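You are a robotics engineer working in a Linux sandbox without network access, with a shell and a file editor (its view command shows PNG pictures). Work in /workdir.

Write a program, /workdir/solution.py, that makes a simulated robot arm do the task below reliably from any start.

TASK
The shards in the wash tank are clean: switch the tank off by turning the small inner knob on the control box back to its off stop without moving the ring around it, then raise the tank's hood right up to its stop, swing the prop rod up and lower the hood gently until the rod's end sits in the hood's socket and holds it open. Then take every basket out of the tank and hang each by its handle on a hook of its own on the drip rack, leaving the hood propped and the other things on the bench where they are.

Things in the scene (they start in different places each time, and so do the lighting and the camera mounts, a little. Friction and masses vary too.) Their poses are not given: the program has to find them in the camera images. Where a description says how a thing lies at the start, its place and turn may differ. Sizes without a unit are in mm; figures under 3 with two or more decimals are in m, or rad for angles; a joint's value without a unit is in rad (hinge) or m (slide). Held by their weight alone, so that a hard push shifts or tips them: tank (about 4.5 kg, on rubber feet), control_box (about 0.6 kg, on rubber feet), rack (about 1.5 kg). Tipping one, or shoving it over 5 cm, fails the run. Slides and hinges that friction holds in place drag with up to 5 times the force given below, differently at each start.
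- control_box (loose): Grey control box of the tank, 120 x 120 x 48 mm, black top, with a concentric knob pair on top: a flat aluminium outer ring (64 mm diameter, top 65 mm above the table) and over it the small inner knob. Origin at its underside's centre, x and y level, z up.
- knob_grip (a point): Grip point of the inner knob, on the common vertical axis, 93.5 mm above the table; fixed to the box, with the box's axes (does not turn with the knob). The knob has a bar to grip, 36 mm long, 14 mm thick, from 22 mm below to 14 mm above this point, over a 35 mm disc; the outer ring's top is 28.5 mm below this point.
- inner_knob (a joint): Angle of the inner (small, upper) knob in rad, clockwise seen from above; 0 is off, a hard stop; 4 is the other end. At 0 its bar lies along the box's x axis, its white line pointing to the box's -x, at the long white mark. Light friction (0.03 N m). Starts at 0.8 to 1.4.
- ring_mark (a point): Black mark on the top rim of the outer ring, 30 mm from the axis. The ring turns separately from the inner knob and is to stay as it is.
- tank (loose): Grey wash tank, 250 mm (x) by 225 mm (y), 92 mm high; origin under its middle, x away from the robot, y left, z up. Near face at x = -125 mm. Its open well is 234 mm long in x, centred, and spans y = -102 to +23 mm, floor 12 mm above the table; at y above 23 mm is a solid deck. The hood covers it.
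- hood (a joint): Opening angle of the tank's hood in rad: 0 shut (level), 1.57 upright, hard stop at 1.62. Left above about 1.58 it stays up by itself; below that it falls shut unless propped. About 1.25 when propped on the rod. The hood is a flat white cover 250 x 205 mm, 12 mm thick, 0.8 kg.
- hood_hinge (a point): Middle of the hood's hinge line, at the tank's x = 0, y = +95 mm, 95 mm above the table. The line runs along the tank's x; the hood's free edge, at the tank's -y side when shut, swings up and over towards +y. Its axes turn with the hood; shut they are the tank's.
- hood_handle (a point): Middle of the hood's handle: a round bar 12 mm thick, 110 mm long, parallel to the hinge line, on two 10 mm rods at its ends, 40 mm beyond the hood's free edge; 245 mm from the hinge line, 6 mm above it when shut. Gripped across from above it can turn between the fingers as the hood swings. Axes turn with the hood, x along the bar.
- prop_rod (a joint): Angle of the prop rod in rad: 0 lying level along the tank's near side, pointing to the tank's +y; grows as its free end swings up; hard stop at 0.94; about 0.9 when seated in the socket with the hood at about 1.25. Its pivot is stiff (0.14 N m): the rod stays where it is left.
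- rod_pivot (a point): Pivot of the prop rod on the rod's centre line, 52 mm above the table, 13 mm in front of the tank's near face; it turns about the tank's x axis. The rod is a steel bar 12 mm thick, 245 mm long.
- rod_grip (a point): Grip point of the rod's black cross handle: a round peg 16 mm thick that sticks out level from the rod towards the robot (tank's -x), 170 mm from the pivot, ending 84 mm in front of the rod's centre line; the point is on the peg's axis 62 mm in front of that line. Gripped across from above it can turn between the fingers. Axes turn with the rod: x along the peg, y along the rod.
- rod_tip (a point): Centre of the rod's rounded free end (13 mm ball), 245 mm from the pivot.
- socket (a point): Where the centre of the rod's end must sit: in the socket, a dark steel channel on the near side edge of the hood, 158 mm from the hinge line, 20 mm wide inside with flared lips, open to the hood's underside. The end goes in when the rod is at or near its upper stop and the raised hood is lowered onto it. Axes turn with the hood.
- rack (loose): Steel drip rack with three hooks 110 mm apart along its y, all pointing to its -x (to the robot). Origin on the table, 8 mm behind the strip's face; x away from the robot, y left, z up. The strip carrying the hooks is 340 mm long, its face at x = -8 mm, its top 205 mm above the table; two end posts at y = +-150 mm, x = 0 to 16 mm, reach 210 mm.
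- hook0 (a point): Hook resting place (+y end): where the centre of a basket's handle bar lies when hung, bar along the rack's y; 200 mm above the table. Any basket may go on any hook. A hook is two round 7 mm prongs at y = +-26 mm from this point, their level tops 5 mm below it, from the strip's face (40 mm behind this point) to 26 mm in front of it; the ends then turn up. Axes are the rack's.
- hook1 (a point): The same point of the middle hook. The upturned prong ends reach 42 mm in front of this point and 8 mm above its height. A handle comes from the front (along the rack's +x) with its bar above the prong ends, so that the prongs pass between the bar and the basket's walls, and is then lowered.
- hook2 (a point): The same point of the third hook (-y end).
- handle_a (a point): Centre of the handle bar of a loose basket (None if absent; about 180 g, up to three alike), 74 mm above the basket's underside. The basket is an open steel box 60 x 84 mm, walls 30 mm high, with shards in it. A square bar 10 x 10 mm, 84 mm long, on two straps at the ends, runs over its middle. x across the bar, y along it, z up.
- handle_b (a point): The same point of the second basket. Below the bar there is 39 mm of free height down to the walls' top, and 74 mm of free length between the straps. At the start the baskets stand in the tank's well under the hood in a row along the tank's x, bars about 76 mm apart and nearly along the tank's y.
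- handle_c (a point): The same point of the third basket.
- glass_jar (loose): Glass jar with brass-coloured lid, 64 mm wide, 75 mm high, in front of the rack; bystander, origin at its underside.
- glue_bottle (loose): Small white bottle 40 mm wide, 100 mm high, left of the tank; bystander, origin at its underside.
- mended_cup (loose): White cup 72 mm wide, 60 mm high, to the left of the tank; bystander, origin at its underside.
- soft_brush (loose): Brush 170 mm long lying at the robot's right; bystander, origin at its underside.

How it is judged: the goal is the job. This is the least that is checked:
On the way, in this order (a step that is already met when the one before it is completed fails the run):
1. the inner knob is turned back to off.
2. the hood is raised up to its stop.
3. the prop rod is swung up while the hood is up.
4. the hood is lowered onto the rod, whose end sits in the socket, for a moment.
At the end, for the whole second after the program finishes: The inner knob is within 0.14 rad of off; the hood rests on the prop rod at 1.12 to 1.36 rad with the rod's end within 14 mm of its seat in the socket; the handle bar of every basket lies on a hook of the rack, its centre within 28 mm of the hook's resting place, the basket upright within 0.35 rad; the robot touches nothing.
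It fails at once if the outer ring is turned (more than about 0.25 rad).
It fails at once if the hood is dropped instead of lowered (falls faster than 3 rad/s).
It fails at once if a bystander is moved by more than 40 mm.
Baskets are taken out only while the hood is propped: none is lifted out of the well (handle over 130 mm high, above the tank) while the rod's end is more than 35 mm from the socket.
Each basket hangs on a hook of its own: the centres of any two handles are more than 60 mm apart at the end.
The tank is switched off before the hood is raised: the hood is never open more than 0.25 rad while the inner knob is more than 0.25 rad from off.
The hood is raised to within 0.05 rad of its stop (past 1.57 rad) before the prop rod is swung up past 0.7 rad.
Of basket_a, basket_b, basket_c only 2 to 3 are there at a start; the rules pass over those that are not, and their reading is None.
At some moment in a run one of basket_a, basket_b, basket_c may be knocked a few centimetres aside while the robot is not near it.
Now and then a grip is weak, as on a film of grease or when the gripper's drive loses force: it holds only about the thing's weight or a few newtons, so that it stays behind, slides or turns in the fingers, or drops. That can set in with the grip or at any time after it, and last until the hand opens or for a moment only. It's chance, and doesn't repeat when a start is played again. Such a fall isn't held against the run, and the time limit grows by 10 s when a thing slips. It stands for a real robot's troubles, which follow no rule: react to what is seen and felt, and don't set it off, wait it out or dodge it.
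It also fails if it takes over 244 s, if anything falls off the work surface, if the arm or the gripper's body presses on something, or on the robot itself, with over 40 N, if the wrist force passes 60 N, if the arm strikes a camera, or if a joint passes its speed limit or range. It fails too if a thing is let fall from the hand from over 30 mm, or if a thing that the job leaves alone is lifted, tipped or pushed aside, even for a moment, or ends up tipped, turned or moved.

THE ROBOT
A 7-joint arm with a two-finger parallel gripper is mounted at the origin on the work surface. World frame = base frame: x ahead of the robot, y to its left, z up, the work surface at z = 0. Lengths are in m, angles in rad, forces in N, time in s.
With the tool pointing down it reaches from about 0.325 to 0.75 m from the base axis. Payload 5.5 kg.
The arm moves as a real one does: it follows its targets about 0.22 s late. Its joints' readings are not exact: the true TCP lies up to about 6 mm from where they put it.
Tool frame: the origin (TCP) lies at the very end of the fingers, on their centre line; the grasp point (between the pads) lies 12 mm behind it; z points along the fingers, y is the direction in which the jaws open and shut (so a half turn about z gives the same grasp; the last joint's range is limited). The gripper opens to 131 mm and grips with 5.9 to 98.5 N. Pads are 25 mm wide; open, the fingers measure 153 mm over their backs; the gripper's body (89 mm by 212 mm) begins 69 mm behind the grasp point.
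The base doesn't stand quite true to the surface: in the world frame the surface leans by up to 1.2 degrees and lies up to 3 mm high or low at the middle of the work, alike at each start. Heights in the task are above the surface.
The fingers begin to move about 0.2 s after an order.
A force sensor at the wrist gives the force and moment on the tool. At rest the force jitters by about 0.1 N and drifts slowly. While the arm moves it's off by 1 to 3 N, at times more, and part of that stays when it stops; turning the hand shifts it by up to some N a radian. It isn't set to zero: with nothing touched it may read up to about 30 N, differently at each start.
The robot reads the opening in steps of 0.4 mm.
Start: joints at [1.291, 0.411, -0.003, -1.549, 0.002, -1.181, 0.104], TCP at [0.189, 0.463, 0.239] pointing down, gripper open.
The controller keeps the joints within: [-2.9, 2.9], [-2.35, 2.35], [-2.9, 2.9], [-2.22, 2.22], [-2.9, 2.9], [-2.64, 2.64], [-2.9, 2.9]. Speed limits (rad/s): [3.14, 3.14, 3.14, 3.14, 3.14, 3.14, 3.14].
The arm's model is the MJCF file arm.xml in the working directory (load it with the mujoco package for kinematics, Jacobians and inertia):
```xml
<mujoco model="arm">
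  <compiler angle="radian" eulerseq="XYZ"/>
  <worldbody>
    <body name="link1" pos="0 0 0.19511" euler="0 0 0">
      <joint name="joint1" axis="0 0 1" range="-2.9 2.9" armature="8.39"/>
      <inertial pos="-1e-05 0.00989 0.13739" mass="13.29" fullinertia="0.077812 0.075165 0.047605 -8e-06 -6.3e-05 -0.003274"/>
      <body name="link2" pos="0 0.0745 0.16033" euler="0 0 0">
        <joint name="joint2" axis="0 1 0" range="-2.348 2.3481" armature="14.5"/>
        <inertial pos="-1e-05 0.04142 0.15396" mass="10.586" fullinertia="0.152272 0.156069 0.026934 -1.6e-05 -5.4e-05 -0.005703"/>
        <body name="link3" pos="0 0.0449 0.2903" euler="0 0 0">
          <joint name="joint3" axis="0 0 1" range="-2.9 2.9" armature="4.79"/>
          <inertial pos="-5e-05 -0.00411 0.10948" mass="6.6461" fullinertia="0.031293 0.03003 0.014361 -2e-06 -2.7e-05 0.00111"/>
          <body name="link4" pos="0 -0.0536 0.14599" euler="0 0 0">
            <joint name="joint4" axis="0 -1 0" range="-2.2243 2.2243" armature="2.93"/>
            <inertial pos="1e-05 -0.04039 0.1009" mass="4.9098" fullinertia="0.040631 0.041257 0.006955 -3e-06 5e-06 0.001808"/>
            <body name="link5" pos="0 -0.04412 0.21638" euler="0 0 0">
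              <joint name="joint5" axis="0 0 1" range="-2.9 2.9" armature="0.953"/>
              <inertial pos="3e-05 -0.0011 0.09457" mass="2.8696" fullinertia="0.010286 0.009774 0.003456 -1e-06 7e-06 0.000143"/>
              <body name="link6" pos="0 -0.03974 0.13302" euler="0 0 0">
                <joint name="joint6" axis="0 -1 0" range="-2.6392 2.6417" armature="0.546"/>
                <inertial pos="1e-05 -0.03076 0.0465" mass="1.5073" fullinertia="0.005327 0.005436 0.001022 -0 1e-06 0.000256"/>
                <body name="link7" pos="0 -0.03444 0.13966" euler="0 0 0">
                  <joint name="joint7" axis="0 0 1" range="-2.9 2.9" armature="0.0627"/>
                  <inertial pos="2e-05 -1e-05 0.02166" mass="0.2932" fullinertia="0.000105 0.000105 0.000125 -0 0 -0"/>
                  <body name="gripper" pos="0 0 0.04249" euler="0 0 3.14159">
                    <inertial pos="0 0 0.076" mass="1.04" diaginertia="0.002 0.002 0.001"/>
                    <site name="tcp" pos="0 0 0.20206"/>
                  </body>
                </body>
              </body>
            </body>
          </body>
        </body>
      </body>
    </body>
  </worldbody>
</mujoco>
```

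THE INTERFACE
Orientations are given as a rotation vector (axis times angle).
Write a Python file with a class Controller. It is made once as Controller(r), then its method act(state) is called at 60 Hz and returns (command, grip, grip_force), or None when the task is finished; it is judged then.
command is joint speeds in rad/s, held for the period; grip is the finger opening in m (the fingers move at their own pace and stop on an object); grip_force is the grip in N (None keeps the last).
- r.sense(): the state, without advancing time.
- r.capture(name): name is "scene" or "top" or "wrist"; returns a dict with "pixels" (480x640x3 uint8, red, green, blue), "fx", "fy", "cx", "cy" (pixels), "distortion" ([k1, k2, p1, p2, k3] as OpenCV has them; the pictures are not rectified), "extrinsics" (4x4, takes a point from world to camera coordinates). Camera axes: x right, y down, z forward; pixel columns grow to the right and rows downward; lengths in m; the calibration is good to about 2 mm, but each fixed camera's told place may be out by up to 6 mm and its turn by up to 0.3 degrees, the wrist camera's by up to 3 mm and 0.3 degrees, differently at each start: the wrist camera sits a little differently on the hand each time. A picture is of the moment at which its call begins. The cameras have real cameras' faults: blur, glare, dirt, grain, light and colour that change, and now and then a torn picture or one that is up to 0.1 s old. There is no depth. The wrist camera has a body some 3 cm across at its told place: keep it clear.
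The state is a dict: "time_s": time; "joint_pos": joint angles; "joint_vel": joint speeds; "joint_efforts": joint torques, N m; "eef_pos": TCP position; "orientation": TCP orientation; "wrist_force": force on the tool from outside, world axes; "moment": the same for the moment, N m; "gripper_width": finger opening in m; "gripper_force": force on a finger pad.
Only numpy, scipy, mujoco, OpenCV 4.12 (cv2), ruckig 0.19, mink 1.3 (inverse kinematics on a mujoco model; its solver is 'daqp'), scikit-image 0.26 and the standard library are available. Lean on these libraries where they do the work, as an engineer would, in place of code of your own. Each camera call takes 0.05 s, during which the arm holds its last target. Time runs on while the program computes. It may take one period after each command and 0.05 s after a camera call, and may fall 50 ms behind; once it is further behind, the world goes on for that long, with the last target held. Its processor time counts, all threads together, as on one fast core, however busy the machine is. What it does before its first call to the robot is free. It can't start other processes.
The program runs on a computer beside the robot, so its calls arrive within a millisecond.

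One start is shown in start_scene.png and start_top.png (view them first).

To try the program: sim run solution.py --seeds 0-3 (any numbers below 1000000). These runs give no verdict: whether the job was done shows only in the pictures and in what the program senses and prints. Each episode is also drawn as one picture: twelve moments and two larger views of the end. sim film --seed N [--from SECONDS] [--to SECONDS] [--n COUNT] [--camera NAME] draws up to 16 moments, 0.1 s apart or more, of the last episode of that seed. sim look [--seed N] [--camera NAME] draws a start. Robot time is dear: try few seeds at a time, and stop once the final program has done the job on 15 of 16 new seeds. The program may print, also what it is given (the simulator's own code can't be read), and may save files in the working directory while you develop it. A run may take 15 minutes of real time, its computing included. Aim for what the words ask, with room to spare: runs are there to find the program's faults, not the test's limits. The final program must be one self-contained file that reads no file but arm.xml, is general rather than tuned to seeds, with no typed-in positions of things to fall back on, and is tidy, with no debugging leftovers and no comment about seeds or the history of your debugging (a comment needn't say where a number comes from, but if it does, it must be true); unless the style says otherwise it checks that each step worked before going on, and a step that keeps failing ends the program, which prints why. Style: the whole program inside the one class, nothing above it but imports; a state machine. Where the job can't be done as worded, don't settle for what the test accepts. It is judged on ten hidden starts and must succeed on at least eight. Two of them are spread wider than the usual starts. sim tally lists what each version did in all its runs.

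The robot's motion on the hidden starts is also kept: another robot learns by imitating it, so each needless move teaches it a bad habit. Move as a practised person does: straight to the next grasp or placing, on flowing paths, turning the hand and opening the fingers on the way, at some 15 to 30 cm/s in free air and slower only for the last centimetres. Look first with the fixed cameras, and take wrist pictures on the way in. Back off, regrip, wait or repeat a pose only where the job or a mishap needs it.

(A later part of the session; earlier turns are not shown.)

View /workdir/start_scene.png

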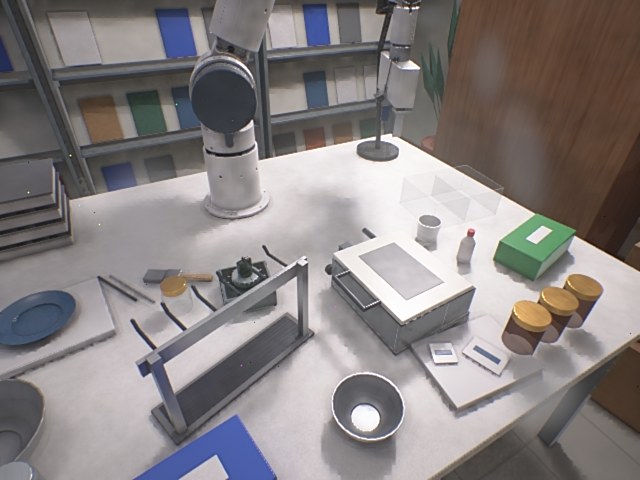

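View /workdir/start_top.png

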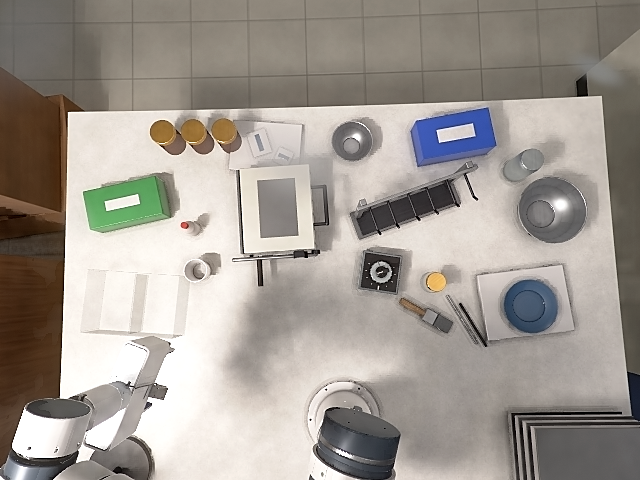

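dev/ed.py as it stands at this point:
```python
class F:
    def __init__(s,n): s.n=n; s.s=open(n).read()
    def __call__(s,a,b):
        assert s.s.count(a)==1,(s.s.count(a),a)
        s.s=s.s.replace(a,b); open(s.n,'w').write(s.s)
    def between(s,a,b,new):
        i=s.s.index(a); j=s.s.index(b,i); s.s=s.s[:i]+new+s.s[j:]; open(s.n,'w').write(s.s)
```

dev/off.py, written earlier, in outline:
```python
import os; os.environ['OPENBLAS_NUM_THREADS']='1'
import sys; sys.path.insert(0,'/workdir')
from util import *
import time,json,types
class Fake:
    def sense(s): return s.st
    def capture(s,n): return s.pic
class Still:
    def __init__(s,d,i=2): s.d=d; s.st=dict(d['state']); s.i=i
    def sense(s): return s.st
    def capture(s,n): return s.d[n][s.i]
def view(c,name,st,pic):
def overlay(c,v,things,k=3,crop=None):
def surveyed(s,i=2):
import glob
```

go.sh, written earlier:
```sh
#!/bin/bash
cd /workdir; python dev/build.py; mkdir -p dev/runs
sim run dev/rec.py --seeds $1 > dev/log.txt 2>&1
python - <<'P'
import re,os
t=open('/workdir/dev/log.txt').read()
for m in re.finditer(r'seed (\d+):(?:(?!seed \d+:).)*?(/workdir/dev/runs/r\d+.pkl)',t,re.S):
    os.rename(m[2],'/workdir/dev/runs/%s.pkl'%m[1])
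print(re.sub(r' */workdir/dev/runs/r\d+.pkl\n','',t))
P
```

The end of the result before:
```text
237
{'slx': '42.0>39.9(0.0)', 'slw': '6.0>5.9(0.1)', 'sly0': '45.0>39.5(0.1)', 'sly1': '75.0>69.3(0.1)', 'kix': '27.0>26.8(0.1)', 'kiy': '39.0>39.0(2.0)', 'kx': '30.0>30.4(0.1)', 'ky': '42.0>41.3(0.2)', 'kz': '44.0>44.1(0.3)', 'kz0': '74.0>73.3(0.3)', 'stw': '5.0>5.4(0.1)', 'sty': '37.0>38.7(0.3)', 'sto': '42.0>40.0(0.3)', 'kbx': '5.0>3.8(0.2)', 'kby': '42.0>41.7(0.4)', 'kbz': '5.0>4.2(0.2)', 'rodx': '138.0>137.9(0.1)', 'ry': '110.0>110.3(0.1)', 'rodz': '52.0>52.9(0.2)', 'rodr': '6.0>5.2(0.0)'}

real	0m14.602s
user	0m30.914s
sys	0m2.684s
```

```bash
cd /workdir/dev; python - <<'E'
from ed import F
import json
d=json.load(open('dims.json')); d.update(slx=40,sly0=39.5,sly1=69.5,kiy=38.4,kx=30,ky=41.5,kz0=73.5,sty=38,sto=41,kbx=4.3,kbz=4.3,rodr=5.5); json.dump(d,open('dims.json','w'))
w=F('p1_world.py')
w('np.clip(np.ceil(4 * np.sqrt(np.mean(modes ** 2, axis=0))), 1, 7)','np.clip(np.ceil(3 * np.abs(modes).max(0)), 1, (7, 9, 20))')
E
cat > t9.py <<'E'
from off import *
for s in eval(sys.argv[1]):
    A,P=readrun(s); c=Controller(Fake())
    for i,p in enumerate(P[:-1]):
        if p[6]!='hang' or p[4][c.index['held.z']]<-1: continue
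        if P[i-1][6]!='hang': print('\nseed',s); h0=p[4][c.joints('held')].copy()
        out=[]
        for dy in(0,-.02,.02):
            c.x=p[4].copy(); c.cov=p[5].astype(float); v=view(c,p[1],p[2],p[3])
            if not v: break
            c.assume('held',h0+[0,dy,0,0,0,0],(0,.012,.002,0,0,.03)); t=time.time(); f=c.look(v,['rack','hand','held']); t=time.time()-t
            h=c.x[c.joints('held')]; out.append('%5.1f %4.1f %5.2f (%.2f)'%(h[1]*1e3,h[2]*1e3,h[5]-h0[5],f.get('held',-1)))
        if out: print(p[1],'%.1f'%p[2]['time_s'],' | '.join(out),'sd %.1f'%(1e3*c.cov[c.index['held.y'],c.index['held.y']]**.5),'%.3f'%t)
E
python t9.py "[0,1,2,3]"
```

```text

seed 0
scene 30.6   6.0  4.9  0.03 (0.64) | -20.4  2.3  0.00 (0.29) |   5.1  4.8  0.02 (0.51) sd 0.8 0.012
wrist 30.9   7.3  3.3  0.01 (0.57) |   5.3  3.1  0.01 (0.34) |   7.5  3.8  0.01 (0.46) sd 1.1 0.009
scene 31.2   7.2  5.0  0.02 (0.53) |   4.5  4.5  0.02 (0.45) |   7.2  3.5  0.02 (0.34) sd 1.0 0.011
wrist 31.5   7.1  3.7  0.02 (0.60) | -13.5  2.2 -0.01 (0.38) |   7.5  3.9  0.00 (0.40) sd 0.9 0.009
scene 31.8   5.1  5.7  0.03 (0.52) | -20.4  2.3  0.00 (0.29) |   5.6  4.6  0.03 (0.35) sd 0.8 0.012
wrist 32.1   7.1  3.4  0.02 (0.62) | -13.8  1.9 -0.00 (0.58) |   7.1  3.8 -0.00 (0.47) sd 1.3 0.009

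seed 1
scene 30.5   2.8  3.3 -0.00 (0.70) |   3.4  3.0  0.00 (0.57) |   1.7  4.1  0.02 (0.56) sd 1.0 0.013
scene 30.8   2.2  3.9  0.01 (0.60) |   3.8  3.5  0.01 (0.56) |   4.9  4.0  0.01 (0.45) sd 0.9 0.012
scene 31.1   3.8  4.5  0.00 (0.71) |   3.4  4.3  0.01 (0.56) |   3.7  4.4  0.00 (0.61) sd 0.9 0.013
scene 31.4   2.5  3.2  0.01 (0.75) |   1.8  3.8  0.02 (0.49) |   0.5  3.3  0.01 (0.52) sd 0.8 0.012
scene 31.7   2.9  3.2  0.01 (0.63) |   3.0  3.3  0.01 (0.54) |  -0.3  3.2  0.01 (0.57) sd 0.7 0.012
scene 32.0   3.7  1.7  0.00 (0.50) |   4.3  2.8 -0.00 (0.65) |   4.5  2.2 -0.00 (0.39) sd 0.8 0.012

seed 1
scene 38.5  -0.4  3.5  0.00 (0.52) |   0.4  3.0  0.01 (0.51) |   1.7  3.4 -0.00 (0.42) sd 0.9 0.013
scene 38.8  -0.1  4.6  0.01 (0.52) |  -1.2  4.3  0.02 (0.46) |  -1.2  4.3  0.02 (0.49) sd 1.1 0.014
scene 39.1   1.4  4.0  0.01 (0.70) |   0.7  4.3  0.01 (0.41) |   1.6  4.0  0.01 (0.47) sd 0.9 0.014
scene 39.4  -0.2  4.0  0.01 (0.49) |   1.9  3.8 -0.01 (0.54) |  -0.2  4.1  0.00 (0.47) sd 0.8 0.013
scene 39.7  -0.6  4.3  0.01 (0.45) | -10.3  2.9  0.00 (0.35) |  -0.4  4.3  0.00 (0.50) sd 0.6 0.012

seed 2
scene 30.1  -1.2  2.2  0.01 (0.74) |  -1.9  2.5  0.02 (0.53) |  -0.9  2.9 -0.01 (0.52) sd 0.8 0.011
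wrist 30.4  -2.7  1.9  0.02 (0.74) |  -8.3  2.0 -0.00 (0.38) |  19.5  2.4  0.00 (0.29) sd 12.0 0.007
scene 30.7  -2.3  2.9  0.00 (0.64) |  -2.7  3.1  0.00 (0.63) |  -1.4  3.1 -0.01 (0.63) sd 0.8 0.011
wrist 31.0  -2.6  2.5  0.01 (0.68) |  -4.3  2.5  0.01 (0.52) |  13.8  2.8  0.02 (0.37) sd 0.5 0.010
scene 31.3  -2.8  3.9  0.00 (0.57) |  -2.9  4.1  0.01 (0.55) |  -3.6  3.6  0.00 (0.44) sd 1.1 0.011

seed 2
scene 37.9 -22.3  2.6  0.00 (0.53) | -22.7  2.5  0.02 (0.63) |  20.2  2.6  0.00 (0.24) sd 12.0 0.012
wrist 38.2   7.0  2.9 -0.01 (0.47) | -22.1  2.7  0.02 (0.57) |   7.4  3.0 -0.01 (0.41) sd 0.7 0.008
scene 38.5 -21.3  2.3 -0.00 (0.60) | -21.6  2.2  0.00 (0.67) |   6.4  2.3 -0.01 (0.36) sd 1.1 0.011
wrist 38.8   0.2  2.6  0.00 (0.23) | -22.1  2.4 -0.00 (0.57) |  20.2  2.6  0.00 (0.22) sd 12.0 0.010
scene 39.1 -22.4  2.8  0.02 (0.45) | -22.0  2.2  0.02 (0.44) |   9.3  3.6  0.01 (0.52) sd 0.8 0.011

seed 2
scene 46.7   0.2  2.8 -0.00 (0.63) |  -0.6  2.8  0.01 (0.48) |   0.5  3.0 -0.00 (0.47) sd 0.8 0.011
wrist 47.0   0.2  2.6  0.00 (0.81) |  -8.1  2.7  0.00 (0.50) |   5.4  3.4 -0.00 (0.37) sd 1.6 0.009
scene 47.3   0.4  2.4  0.00 (0.68) |   0.5  2.5 -0.00 (0.55) |   0.1  2.3  0.01 (0.53) sd 0.8 0.011
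wrist 47.6   0.2  2.8 -0.00 (0.74) |  -6.3  2.4  0.01 (0.67) |   7.7  3.5 -0.00 (0.42) sd 0.9 0.010
scene 47.9  -0.0  2.5  0.00 (0.59) |   1.4  2.7 -0.00 (0.51) |   0.7  2.6 -0.01 (0.46) sd 0.9 0.011

seed 3
scene 33.2  -0.4  1.9 -0.00 (0.62) |  -1.5  2.7  0.00 (0.52) |  -0.6  1.4  0.01 (0.52) sd 0.9 0.012
wrist 33.5  -0.8  2.1  0.01 (0.43) | -20.2  2.6  0.00 (0.24) |  19.8  2.6  0.00 (0.21) sd 12.0 0.008
scene 33.8  -0.7  2.7 -0.00 (0.57) |  -1.1  3.0  0.01 (0.55) |  -2.0  2.0  0.01 (0.54) sd 0.8 0.012
wrist 34.2  -0.8  1.9  0.01 (0.54) | -20.2  2.6  0.00 (0.28) |  19.8  2.6  0.00 (0.21) sd 12.0 0.010
scene 34.5  -2.3  4.8  0.01 (0.53) |  -0.8  4.1  0.01 (0.56) |  41.3  2.6 -0.01 (0.45) sd 0.8 0.011

seed 3
scene 41.1 -30.1  1.5 -0.00 (0.55) | -30.4  1.0  0.00 (0.56) |  19.2  2.4  0.00 (0.24) sd 12.0 0.011
wrist 41.4  -0.8  2.4  0.00 (0.28) | -30.7  2.6  0.00 (0.50) |  19.2  2.4  0.00 (0.14) sd 12.0 0.008
scene 41.7 -26.6  2.9  0.00 (0.32) | -28.9  2.3 -0.03 (0.62) |  19.2  2.4  0.00 (0.24) sd 12.0 0.012
wrist 42.0  -0.8  2.4  0.00 (0.24) | -21.9  2.6 -0.02 (0.55) |  19.2  2.4  0.00 (0.27) sd 12.0 0.009
scene 42.4 -23.2  4.0  0.00 (0.41) | -27.4  3.3  0.01 (0.54) |  41.3  2.5 -0.02 (0.46) sd 0.9 0.012

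seed 3
scene 51.0   1.4  2.6  0.01 (0.64) |   1.1  2.5  0.02 (0.58) |   1.9  2.8  0.01 (0.52) sd 0.8 0.013
wrist 51.3   2.7  3.0  0.02 (0.39) | -36.1  1.9 -0.00 (0.31) |   4.3  3.3  0.00 (0.37) sd 1.1 0.008
scene 51.6   2.0  3.3  0.00 (0.66) |   1.7  3.4 -0.00 (0.57) |   2.2  3.6 -0.00 (0.53) sd 0.7 0.011
wrist 51.9   1.0  3.1  0.03 (0.58) |  -7.3  1.3 -0.00 (0.50) |  -9.5  1.0 -0.00 (0.39) sd 1.5 0.009
scene 52.2   2.2  3.7 -0.01 (0.66) |  -2.1  3.5  0.00 (0.45) |   2.2  3.6 -0.01 (0.46) sd 0.6 0.011
```

```bash
cd /workdir/dev && cat p0_head.py p1_world.py
```

```bash
cd /workdir/dev && cat p2_move.py
```

```bash
cd /workdir/dev && cat p3_task.py; cat dims.json; cat build.py go.sh rec.py off.py ed.py; ls . runs runs/*; cat t7.py t9.py
```

```text
"""Switch the wash tank off, prop its hood open and hang its baskets on the drip rack."""
from collections import Counter, deque
from itertools import cycle, product
from types import SimpleNamespace

import cv2
import mink
import mujoco
import numpy as np
from scipy.interpolate import BSpline
from scipy.linalg import block_diag, eigh
from scipy.ndimage import maximum_filter1d, uniform_filter1d
from scipy.spatial.transform import Rotation


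class Controller:
    """A state machine whose states are generators of joint speeds; each returns the next state.

    A pose is (x, y, z, yaw, roll, pitch) of the grasp point, or of the basket in the hand, in
    the frame of the thing being handled. With all angles zero the fingers point down and the
    jaws move along y; pitch turns about the jaws' axis.
    """

    PERIOD = 1 / 60
    START = 1.291, 0.411, -0.003, -1.549, 0.002, -1.181, 0.104
    TRIES = 4                         # failures of one state that end the program
    BENCH = 0.0006, -0.0085, 0.0013   # height and lean of the surface, fitted to camera pictures
    PARKED = -5.0                     # height at which absent things are kept in the model
    SCAN = 14                         # pixels searched to each side of an edge
    SEEN = 0.3                        # least share of a thing's edges for a sighting
    ROOM = 0.02                       # clearance beyond which more is of no use
    BASKETS = "basket0", "basket1", "basket2"
    HOOKS = (-0.048, 0.11, 0.2), (-0.048, 0.0, 0.2), (-0.048, -0.11, 0.2)
    HOOD_STOP, HOOD_PROPPED, ROD_STOP = 1.62, 1.24, 0.94
    UP = np.array([0, 0, 1, 0, 0, 0])
    IN_HAND = np.array([[0, 1, 0], [1, 0, 0], [0, 0, -1]])   # axes of a basket held square, in the tool's

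    def __init__(self, robot):
        cv2.setNumThreads(1)
        self.robot = robot
        self.build_model()
        arm = mujoco.MjModel.from_xml_path("arm.xml")
        self.arm = mink.Configuration(arm)
        self.tcp_task = mink.FrameTask("tcp", "site", position_cost=1.0, orientation_cost=0.3)
        self.elbow_task = mink.PostureTask(arm, cost=[0, 0, 0.01, 0, 0, 0, 0])
        self.elbow_task.set_target(np.zeros(7))
        self.arm_limits = [mink.ConfigurationLimit(arm, min_distance_from_limits=0.03)]
        self.opening, self.squeeze = 0.131, 15.0
        self.failures = Counter()
        self.hung = {}
        self.views = []
        self.forces = deque(maxlen=3)
        self.machine = self.run()

    def act(self, state):
        self.state = state
        self.forces.append(state["wrist_force"])
        self.force = np.mean(self.forces, axis=0)
        speeds = next(self.machine, None)
        return None if speeds is None else (speeds, self.opening, self.squeeze)

    def run(self):
        states = {"survey": self.survey, "switch off": self.switch_off, "raise hood": self.raise_hood,
                  "raise rod": self.raise_rod, "prop hood": self.prop_hood, "pick": self.pick,
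                  "hang": self.hang, "check": self.check}
        # The arm rests a little off its first target, which the commands are added to.
        rest = self.state["joint_pos"]
        self.target = np.array(self.START) if np.allclose(rest, self.START, atol=0.02) else rest
        self.step = "survey"
        while self.step in states:
            self.step = yield from states[self.step]()
        yield from self.wait(0.3)
        print("The job is done." if self.step == "done" else "Stopped: the job is not done.")

    def failed(self, reason, then):
        """Count a failure of the present state; returns the state to go on with."""
        self.failures[self.step] += 1
        print(f"{self.state['time_s']:.1f} s, {self.step}: {reason}")
        return then if self.failures[self.step] < self.TRIES else "give up"

    # ------------------------------------------------------------------ scene model

    def build_model(self):
        """Build one MuJoCo model of arm, cameras and things (sizes in mm).

        Each unknown is a joint of it, so qpos is the state of the Kalman filter; for the
        arm's joints the state is the error of their readings.
        """
        spec = mujoco.MjSpec.from_file("arm.xml")
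        spec.compiler.boundmass = spec.compiler.boundinertia = 1e-6
        spread = {f"joint{i}": 0.0025 for i in range(1, 8)}
        pieces = []
        eye = np.eye(3)

        def body(name, parent, pos=(0, 0, 0), quat=(1, 0, 0, 0), **joints):
            new = spec.body(parent).add_body(name=name, pos=np.divide(pos, 1000), quat=quat)
            for key, sigma in joints.items():
                kind = mujoco.mjtJoint.mjJNT_HINGE if key[0] == "r" else mujoco.mjtJoint.mjJNT_SLIDE
                new.add_joint(name=f"{name}.{key}", type=kind, axis=eye["xyz".index(key[-1])])
                spread[f"{name}.{key}"] = sigma

        def edge(name, a, b, out=(0, 0, 0), radius=0, sign=0):
            """Visible edge; sign is +1 if it is brighter towards out, -1 if darker, 0 if either."""
            count = max(1, round(np.linalg.norm(np.subtract(b, a)) / 22))
            half = np.subtract(b, a) / (2 * count)
            for i in range(count):
                pieces.append((name, np.r_[a + (2 * i + 1) * half, 0.8 * half, radius] / 1000, out, sign))

        def patch(name, xs, ys, z, sign):
            for i, side in enumerate((-1, 1)):
                edge(name, (xs[i], ys[0], z), (xs[i], ys[1], z), (side, 0, 0), sign=sign)
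                edge(name, (xs[0], ys[i], z), (xs[1], ys[i], z), (0, side, 0), sign=sign)

        def circle(name, radius, z, sign):
            for angle in np.arange(12) * np.pi / 6:
                out = np.array([np.cos(angle), np.sin(angle), 0])
                middle, along = radius * out + z * eye[2], 0.2 * radius * np.cross(eye[2], out)
                edge(name, middle - along, middle + along, out, sign=sign)

        def geom(name, **shape):
            part = name.split("/")[0]
            ghost = part in ("ghost", "load")
            thing = part in ("tank", "hood", "rod", "box", "rack", "bench") or "basket" in part
            spec.body(name).add_geom(contype=int(ghost), conaffinity=int(thing), margin=self.ROOM * ghost,
                                     group=0 if thing else 2 if ghost else 1, **shape)

        def block(name, *spans, edges="xyz", solid=True):
            spans = np.array(spans, float)
            if name.startswith(("ghost", "load")):
                # As a mesh, because MuJoCo's box-to-box test gives wrong distances.
                mesh = spec.add_mesh(name=str(len(spec.meshes)), uservert=np.ravel(list(product(*spans))) / 1000)
                geom(name, type=mujoco.mjtGeom.mjGEOM_MESH, meshname=mesh.name)
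            elif solid:
                geom(name, type=mujoco.mjtGeom.mjGEOM_BOX, pos=spans.mean(1) / 1000,
                     size=np.ptp(spans, axis=1) / 2000)
            for axis in map("xyz".index, edges):
                u, v = (axis + 1) % 3, (axis + 2) % 3
                for i, j in product((0, 1), repeat=2):
                    corner = spans[u, i] * eye[u] + spans[v, j] * eye[v]
                    edge(name, corner + spans[axis, 0] * eye[axis], corner + spans[axis, 1] * eye[axis],
                         (2 * i - 1) * eye[u] + (2 * j - 1) * eye[v])

        def bar(name, a, b, radius, edges=True, solid=True):
            if solid:
                geom(name, type=mujoco.mjtGeom.mjGEOM_CYLINDER, fromto=np.r_[a, b] / 1000,
                     size=(radius / 1000, 0, 0))
            for side in (-1, 1) if edges else ():
                edge(name, a, b, radius=side * radius)

        def basket(name, edges=True):
            block(name, (-D.kbx, D.kbx), (-D.kby, D.kby), (-D.kbz, D.kbz), edges="xy" * edges)
            block(name, (-D.kx, D.kx), (-D.ky, D.ky), (-D.kz0, -D.kz), edges="xyz" * edges)
            for side in (-1, 1):
                block(name, (-D.stw, D.stw), sorted((D.sty * side, D.sto * side)), (-44, -5), edges="z" * edges)
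            if edges:
                patch(name, (-D.kix, D.kix), (-D.kiy, D.kiy), -D.kz + 0.3, 1)

        mount = dict(x=0.003, y=0.003, z=0.003, rx=0.003, ry=0.003, rz=0.003)
        level = dict(x=0.004, y=0.004, rz=0.03)
        free = dict(x=0, y=0, z=0, rz=0, ry=0, rx=0)
        body("top", "world", **mount)
        body("scene", "world", **mount)
        body("wrist", "gripper", **dict(mount, x=0.0015, y=0.0015, z=0.0015))

        # The arm's links only serve to tell what they hide.
        bar("world", (0, 0, 0), (0, 0, 280), 85, edges=False)
        for name, a, b, radius in (
                ("link1", (0, -120, 160), (0, 190, 160), 90), ("link2", (0, 45, 0), (0, 45, 290), 75),
                ("link3", (0, 0, 0), (0, 0, 146), 70), ("link3", (0, 105, 146), (0, -150, 146), 70),
                ("link4", (0, -44, 0), (0, -44, 216), 62), ("link5", (0, 0, 0), (0, 0, 133), 55),
                ("link5", (0, 90, 133), (0, -115, 133), 56), ("link6", (0, -34, 0), (0, -34, 50), 38)):
            bar(name, a, b, radius, edges=False)

        body("hand", "gripper", (0, 0, 202.06))
        block("hand", (-D.hx, D.hx), (-D.hy + 8, D.hy - 8), (-D.htop, -D.hbot), edges="y")
        block("hand", (-D.hx + 8, D.hx - 8), (-D.hy, D.hy), (-D.htop, -D.hbot), edges="x")
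        for x, y in product((-D.hx + 8, D.hx - 8), (-D.hy + 8, D.hy - 8)):
            bar("hand", (x, y, -195), (x, y, -100), 8)
        patch("hand", (-D.hix, D.hix), (-D.hiy, D.hiy), -D.htop - 0.8, 0)
        bar("hand", (0, 0, -228), (0, 0, -204), D.hneck)
        bar("hand", (0, 0, -330), (0, 0, -245), D.hwrist)
        block("hand", (-61, -28), (-16, 16), (-120, -90), edges="")
        for name, side in (("hand/left", 1), ("hand/right", -1)):
            body(name, "hand", y=0)
            block(name, (-12, 12), sorted((0, 5 * side)), (-81, 0), edges="")
            block(name, (-12, 12), sorted((0, 8 * side)), (-81, -40), edges="")
            edge(name, (-11, 0, -D.ftip), (11, 0, -D.ftip), (0, -side, 1))
            edge(name, (-11, D.f0 * side, -D.ftip), (11, D.f0 * side, -D.ftip), (0, side, 1))
            for x in (-D.fx, D.fx):
                edge(name, (x, D.fin * side, -38), (x, D.fin * side, 0), (np.sign(x), -side, 0))
                edge(name, (x, D.f1 * side, -70), (x, D.f0 * side, 0), (np.sign(x), side, 0))
            block(name, (-26, 26), sorted((0, 40 * side)), (-96, -81), edges="")
        in_hand = dict(free, pos=(0, 0, -12), quat=(0, 1, 1, 0))
        body("held", "hand", **in_hand)
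        basket("held")

        # The ghost is a slightly fat copy of the hand and its load, placed at will to test clearance.
        body("ghost", "world", **free)
        block("ghost", (-30, 30), (-106, 106), (-203, -94), edges="")
        block("ghost", (-62, -28), (-25, 25), (-135, -85), edges="")
        bar("ghost", (0, 0, -340), (0, 0, -200), 38, edges=False)
        bar("ghost", (0, 0, -450), (0, 0, -330), 70, edges=False)
        geom("ghost", type=mujoco.mjtGeom.mjGEOM_SPHERE, pos=(0.0725, -0.022, -0.1814), size=(0.026, 0, 0))
        for name, side in (("ghost/left", 1), ("ghost/right", -1)):
            body(name, "ghost", y=0)
            block(name, (-12.5, 12.5), sorted((0, 10 * side)), (-81, 0), edges="")
        block("ghost", (-28, 28), (-64, 64), (-96, -81), edges="")
        body("load", "ghost", **in_hand)
        basket("load", edges=False)

        body("bench", "world", z=0.001, rx=0.001, ry=0.001)
        block("bench", (100, 1000), (-800, 800), (-50, -1), edges="")

        body("tank", "bench", **level)
        block("tank", (-D.tx, D.tx), (-D.ty0, D.ty1), (D.tz0, D.tz1), solid=False)
        for xs, ys, top in (((-124, -117), (-109, 23), 91), ((117, 124), (-109, 23), 91),
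                            ((-124, 124), (-109, -102), 91), ((-124, 124), (23, 106), 91),
                            ((-124, 124), (-109, 106), 12)):
            block("tank", xs, ys, (-2, top), edges="")
        patch("tank", (-117, 117), (-102, 23), 91.5, 0)
        for x in np.arange(-2, 3) * D.slx:
            patch("tank", (x - D.slw, x + D.slw), (D.sly0, D.sly1), 92.3, 1)
        body("hood", "tank", (0, 95, 95), rx=0)
        block("hood", (-D.ox, D.ox), (-D.oy, -D.oy1), (D.oz0, D.oz))
        patch("hood", (-D.px, D.px), (-D.py0, -D.py1), D.pz, 1)
        bar("hood", (-55, -245, 6), (55, -245, 6), 6)
        for x in (-55, 55):
            bar("hood", (x, -239, 6), (x, -205, 6), 5)
        block("hood", (-150, -125), (-178, -138), (-22, 14), edges="")
        body("rod", "tank", (-D.rodx, -D.ry, D.rodz), rx=0)
        bar("rod", (0, 0, 0), (0, 250, 0), D.rodr)
        bar("rod", (-84, 170, 0), (-6, 170, 0), 8)
        edge("rod", (-84, 164, 4), (-84, 176, 4), (-1, 0, 0.5))

        body("box", "bench", **level)
        block("box", (-D.bx, D.bx), (-D.bx, D.bx), (D.bz0, D.bz))
        patch("box", (-D.bp, D.bp), (-D.bp, D.bp), 48.6, 1)
        bar("box", (0, 0, 48), (0, 0, 64.5), 29, edges=False)
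        circle("box", D.ring, 65, -1)
        body("knob", "box", rz=0)
        bar("knob", (0, 0, 65), (0, 0, 69), 15, edges=False)
        circle("knob", D.disc, 69, 1)
        block("knob", (-18, 18), (-7, 7), (71.5, 107.5))

        body("rack", "bench", **level)
        block("rack", (-D.rx0, D.rx1), (-D.rby, D.rby), (D.rz0, D.rz), edges="xy")
        patch("rack", (-D.ux0, D.ux1), (-D.uy, D.uy), D.rz + 0.5, 0)
        block("rack", (-8, 0), (-170, 170), (D.sz, 205))
        for y in (-150, 150):
            block("rack", (0, 16), (y - 8, y + 8), (8, 210))
        for hook, side in product(self.HOOKS, (-26, 26)):
            y = 1000 * hook[1] + side
            bar("rack", (-8, y, 191.5), (-74, y, 191.5), 3.5)
            bar("rack", (-74, y, 191.5), (-91, y, 208.5), 3.5)

        for name in self.BASKETS:
            body(name, "bench", **free)
            basket(name)

        self.model = spec.compile()
        self.data = mujoco.MjData(self.model)
        self.index = {name: self.model.joint(name).id for name in spread}
        self.x = np.zeros(self.model.nq)
        self.cov = np.diag([spread[self.model.joint(i).name] ** 2 for i in range(self.model.nq)])
        self.x[self.joints("bench")] = self.BENCH
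        for name in (*self.BASKETS, "held"):
            self.park(name)
        names, shapes, outs, signs = map(np.array, zip(*pieces))
        self.edges = SimpleNamespace(
            body=np.array([self.model.body(name).id for name in names]),
            thing=np.array([name.split("/")[0] for name in names]),
            centre=shapes[:, :3], half=shapes[:, 3:6], radius=shapes[:, 6], out=outs, sign=signs)

    def joints(self, name):
        """Indices of a body's joints in the state."""
        body = self.model.body(name)
        return body.jntadr[0] + np.arange(body.jntnum[0])

    def assume(self, name, values, sigmas):
        """Forget what is known of a body's joints and start from a new guess."""
        ids = self.joints(name)
        self.x[ids] = values
        self.cov[ids, :] = self.cov[:, ids] = 0
        self.cov[ids, ids] = np.square(sigmas)

    def park(self, name):
        """Take a basket out of the scene."""
        self.assume(name, (0, 0, self.PARKED, 0, 0, 0), 0)

    def standing(self, frame, x, y, z, yaw):
        """Joint values of a basket that stands upright at a place in a frame."""
        origin = np.zeros(3) if frame == "bench" else self.x[self.joints(frame)]
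        return np.r_[Rotation.from_euler("z", origin[2]).apply((x, y, z)) + (*origin[:2], 0), origin[2] + yaw, 0, 0]

    def pose_model(self, x, state):
        """Put the model in the state x, with the arm and fingers as they read."""
        qpos = self.data.qpos
        qpos[:] = x
        qpos[:7] += state["joint_pos"]
        qpos[self.index["hand/left.y"]] = state["gripper_width"] / 2
        qpos[self.index["hand/right.y"]] = -state["gripper_width"] / 2
        mujoco.mj_kinematics(self.model, self.data)
        mujoco.mj_comPos(self.model, self.data)

    def placement(self, name):
        """World transform of a body of the posed model."""
        body = self.data.body(name)
        return self.transform(body.xmat.reshape(3, 3), body.xpos)

    @staticmethod
    def transform(rotation, position):
        matrix = np.eye(4)
        matrix[:3, :3], matrix[:3, 3] = rotation, position
        return matrix

    # ------------------------------------------------------------------ seeing

    def shoot(self, camera):
        """Take a picture; None if it is too dark to use."""
        state = self.robot.sense()
        picture = self.robot.capture(camera)
        self.state = self.robot.sense()
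        grey = cv2.cvtColor(picture["pixels"], cv2.COLOR_RGB2GRAY).astype(np.float32)
        bright = np.percentile(grey[:320:8, ::8], 90)
        if bright < 20:
            return None
        focal, centre = np.array([picture["fx"], picture["fy"]]), np.array([picture["cx"], picture["cy"]])
        mount = np.linalg.inv(picture["extrinsics"])
        if camera == "wrist":
            # Halved, so that a pixel covers about as much as in the fixed cameras.
            grey, focal, centre = cv2.resize(grey, (320, 240), interpolation=cv2.INTER_AREA), focal / 2, centre / 2 - 0.25
            tool = self.transform(Rotation.from_rotvec(state["orientation"]).as_matrix(), state["eef_pos"])
            mount = np.linalg.inv(tool) @ mount
            mount[:3, 3] += self.model.site("tcp").pos
        self.model.body(camera).pos = mount[:3, 3]
        self.model.body(camera).quat = Rotation.from_matrix(mount[:3, :3]).as_quat(scalar_first=True)
        return SimpleNamespace(camera=camera, state=state, grey=cv2.GaussianBlur(grey / bright, (0, 0), 0.6),
                               focal=focal, centre=centre, distortion=picture["distortion"])

    def project(self, view, points):
        """Pixels of world points, for the posed model."""
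        camera = self.placement(view.camera)
        local = (points - camera[:3, 3]) @ camera[:3, :3]
        flat = np.clip(local[..., :2] / np.maximum(local[..., 2:], 1e-3), -1.1, 1.1)
        r2 = np.sum(flat ** 2, -1, keepdims=True)
        k1, k2, _, _, k3 = view.distortion
        return flat * (1 + r2 * (k1 + r2 * (k2 + r2 * k3))) * view.focal + view.centre

    def in_sight(self, eye, points, arm=True):
        """Which points are hidden from the eye neither by the things nor, if asked, by the arm."""
        rays = points - eye
        length = np.linalg.norm(rays, axis=1)
        hit, distance = np.zeros(len(rays), np.int32), np.zeros(len(rays))
        mujoco.mj_multiRay(self.model, self.data, eye.copy(), (rays / length[:, None]).ravel(),
                           np.array([1, arm, 0, 0, 0, 0], np.uint8), True, -1, hit, distance, None, len(rays), 3.0)
        return (hit < 0) | (distance > length - 0.0003)

    def outline(self, things, eye, arm=True):
        """The edge pieces of some things that can be seen from a point, in the world."""
        edges = self.edges
        ids = np.flatnonzero(np.isin(edges.thing, things))
        turn = self.data.xmat[edges.body[ids]].reshape(-1, 3, 3)
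        centre, half, out = (np.einsum("nij,nj->ni", turn, v[ids]) for v in (edges.centre, edges.half, edges.out))
        centre += self.data.xpos[edges.body[ids]]
        sideways = np.cross(half, centre - eye)
        sideways /= np.linalg.norm(sideways, axis=1, keepdims=True) + 1e-12
        radius = edges.radius[ids, None]
        centre += radius * sideways
        out += np.sign(radius) * sideways
        ends = np.concatenate([centre + 0.0006 * out + end * half for end in (-1, 1)])
        free = self.in_sight(eye, ends, arm).reshape(2, -1).all(0)
        return ids[free], centre[free], half[free], out[free]

    def jacobian(self, bodies, points):
        """Motion of points fixed to bodies per unit of each joint: (n, 3, joints)."""
        result = np.zeros((len(points), 3, self.model.nv))
        shift, spin = np.zeros((2, 3, self.model.nv))
        for body in np.unique(bodies):
            mujoco.mj_jacBody(self.model, self.data, shift, spin, body)
            arms = points[bodies == body] - self.data.xpos[body]
            result[bodies == body] = shift - np.cross(arms[:, None], np.eye(3)).transpose(0, 2, 1) @ spin
        return result

    def measure(self, view, things):
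        """Edge strength across each visible edge piece, and how the state moves the piece."""
        self.pose_model(self.x, view.state)
        camera = self.placement(view.camera)
        ids, centre, half, out = self.outline(things, camera[:3, 3])
        pixel = self.project(view, centre)
        along = self.project(view, centre + half) - pixel
        size = np.linalg.norm(along, axis=1)
        depth = (centre - camera[:3, 3]) @ camera[:3, 2]
        inside = np.all((pixel > 6) & (pixel + 6 < view.grey.shape[::-1]), axis=1)
        keep = (size > 0.7) & (depth > 0.05) & inside
        ids, centre, out, pixel, along, size = (v[keep] for v in (ids, centre, out, pixel, along, size))
        if len(ids) == 0:
            return None
        normal = along[:, ::-1] * (1, -1) / size[:, None]
        outward = np.sum(normal * (self.project(view, centre + 0.001 * out) - pixel), axis=1)
        normal *= np.where(outward < 0, -1, 1)[:, None]
        slope = np.einsum("nk,nik->ni", normal,
                          self.project(view, centre[:, None] + 1e-4 * np.eye(3)) - pixel[:, None]) / 1e-4
        on_camera = np.full(len(ids), self.model.body(view.camera).id)
        rows = np.einsum("ni,nij->nj", slope,
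                         self.jacobian(self.edges.body[ids], centre) - self.jacobian(on_camera, centre))
        offsets = np.arange(-2 * self.SCAN - 1, 2 * self.SCAN + 2) / 2
        grid = (pixel[:, None, None] + np.linspace(-1, 1, 5)[:, None, None] * along[:, None, None]
                + offsets[:, None] * normal[:, None, None]).astype(np.float32)
        profile = cv2.remap(view.grey, grid.reshape(-1, len(offsets), 2), None, cv2.INTER_LINEAR,
                            borderMode=cv2.BORDER_REPLICATE).reshape(len(ids), 5, -1).mean(1)
        gradient = profile[:, 2:] - profile[:, :-2]
        halo = 0.3 * maximum_filter1d(np.abs(gradient), 13, axis=1)
        sign = self.edges.sign[ids, None]
        strength = np.maximum(np.where(sign == 0, np.abs(gradient), sign * gradient) - halo, 0)
        strength /= 0.3 + uniform_filter1d(profile[:, 1:-1], 13, axis=1)
        return SimpleNamespace(ids=ids, rows=rows, normal=normal, pixel=pixel, along=along, strength=strength)

    def look(self, view, things):
        """Kalman update from one picture. Returns the share of each thing's edges that was found."""
        found = {}
        seen = self.measure(view, things)
        if not seen:
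            return found
        self.cov[:7, :7] += np.eye(7) * 0.0003 ** 2
        # Three unknowns belong to the picture alone: its age and a small shift each way.
        count = self.model.nq
        rows = np.c_[seen.rows, seen.rows[:, :7] @ view.state["joint_vel"], seen.normal]
        cov = block_diag(self.cov, 0.03 ** 2, 0.2 ** 2, 0.2 ** 2)
        change = np.zeros(count + 3)
        for thing in things:
            mine = self.edges.thing[seen.ids] == thing
            if mine.sum() < 6:
                continue
            jac, strength = rows[mine], seen.strength[mine]
            start = jac @ change
            where = self.align(strength, start, jac @ cov @ jac.T)
            for window in (1.5, 1.0):
                peak, contrast = self.nearest_peak(strength, where, window)
                for _ in range(2):
                    weight = contrast / (1 + ((peak - where) / 0.5) ** 2) ** 2 / 0.6 ** 2
                    information = jac.T @ (weight[:, None] * jac)
                    posterior = np.linalg.solve(np.eye(len(cov)) + cov @ information, cov)
                    step = posterior @ (jac.T @ (weight * (peak - start)))
                    where = start + jac @ step
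            found[thing] = np.mean((contrast > 0.3) & (np.abs(peak - where) < 0.7))
            if found[thing] > self.SEEN:
                change += step
                cov = (posterior + posterior.T) / 2
        self.x += change[:count]
        self.cov = cov[:count, :count]
        return found

    def align(self, strength, start, cov):
        """Best joint shift of a thing's edge pieces, searched along its three least known motions."""
        score = strength / (strength + 0.05)
        variances, modes = eigh(cov, subset_by_index=(len(cov) - 3, len(cov) - 1))
        modes = modes * np.sqrt(np.maximum(variances, 0))
        steps = np.clip(np.ceil(3 * np.abs(modes).max(0)), 1, (7, 9, 20)).astype(int)
        trials = np.stack(np.meshgrid(*(np.linspace(-3, 3, 2 * n + 1) for n in steps)), -1).reshape(-1, 3)
        shifts = start + trials @ modes.T
        cells = np.clip(np.rint(2 * (shifts + self.SCAN)).astype(int), 0, score.shape[1] - 1)
        total = score[np.arange(len(start)), cells].sum(1) - 0.3 * np.sum(trials ** 2, axis=1)
        return shifts[np.argmax(total)]

    def nearest_peak(self, strength, where, window):
        """Sub-pixel place and contrast (0 to 1) of the strongest edge near each expected place."""
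        offsets = np.arange(1, strength.shape[1] - 1) / 2 - self.SCAN
        before, middle, after = strength[:, :-2], strength[:, 1:-1], strength[:, 2:]
        distance = (offsets - where[:, None]) / window
        merit = middle * (middle > before) * (middle >= after) * np.maximum(1 - distance ** 2 / 1.5, 0)
        best = np.arange(len(where)), merit.argmax(1)
        a, b, c = before[best], middle[best], after[best]
        valid = merit[best] > 0
        peak = offsets[best[1]] + 0.25 * (c - a) / np.maximum(2 * b - a - c, 1e-9)
        return np.where(valid, peak, where), valid * b ** 2 / (b ** 2 + 0.025 ** 2)

    def search(self, view, things, frame, area, height, yaws, cell, bright=False):
        """Score (yaw, x, y) for a thing standing anywhere in an area of a frame, by its level edges.

        bright says that the thing is brighter than what lies behind it.
        """
        self.pose_model(self.x, view.state)
        base = self.placement(frame)
        x, joints = self.x.copy(), self.joints(things[0])
        x[[self.index[f"{name}.z"] for name in self.BASKETS]] = self.PARKED
        x[joints] = self.standing(frame, *np.mean(area, axis=1), height, np.mean(yaws))[[0, 1, 3] if len(joints) == 3 else ...]
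        self.pose_model(x, view.state)
        origin = self.placement(things[0])
        ids, centre, half, out = self.outline(things, self.placement(view.camera)[:3, 3], arm=False)
        centre, half, out = (v @ origin[:3, :3] for v in (centre - origin[:3, 3], half, out))
        flat = np.abs(half[:, 2]) < 1e-4
        centre, half, out, sign = centre[flat], half[flat], out[flat], self.edges.sign[ids[flat]]
        sign = np.where(sign == 0, -int(bright), sign)
        facing = np.arctan2(half[:, 0], -half[:, 1])
        facing += np.pi * (out[:, 0] * np.cos(facing) + out[:, 1] * np.sin(facing) < 0)
        levels = np.round(centre[:, 2] / 0.004) * 0.004

        pad = int(np.hypot(*centre[:, :2].T).max(initial=0) / cell) + 2
        xs, ys = (low + cell * np.arange(-pad, round((high - low) / cell) + pad + 1) for low, high in area)
        plane = np.stack(np.meshgrid(xs, ys, 0, indexing="ij"), -1)[:, :, 0]
        shades, slopes = np.sqrt(view.grey), {}
        for level in np.unique(levels):
            pixels = self.project(view, (plane + (0, 0, height + level)) @ base[:3, :3].T + base[:3, 3])
            gradient = np.array(np.gradient(cv2.remap(shades, pixels.astype(np.float32), None,
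                                                      cv2.INTER_LINEAR, borderMode=cv2.BORDER_REPLICATE)))
            slopes[level] = gradient / (np.hypot(*gradient) + 6 * cell)
        size = len(xs) - 2 * pad, len(ys) - 2 * pad
        scores = np.zeros((len(yaws), *size), np.float32)
        for score, yaw in zip(scores, yaws):
            cells = np.rint(Rotation.from_euler("z", yaw).apply(centre)[:, :2] / cell).astype(int) + pad
            for (i, j), level, angle, polarity in zip(cells, levels, facing + yaw, sign):
                gx, gy = slopes[level][:, i:i + size[0], j:j + size[1]]
                across = cv2.addWeighted(gx, np.cos(angle), gy, np.sin(angle), 0)
                score += across * np.float32(polarity) if polarity else np.abs(across)
        return scores / max(len(centre), 1), xs[pad:-pad], ys[pad:-pad]
```

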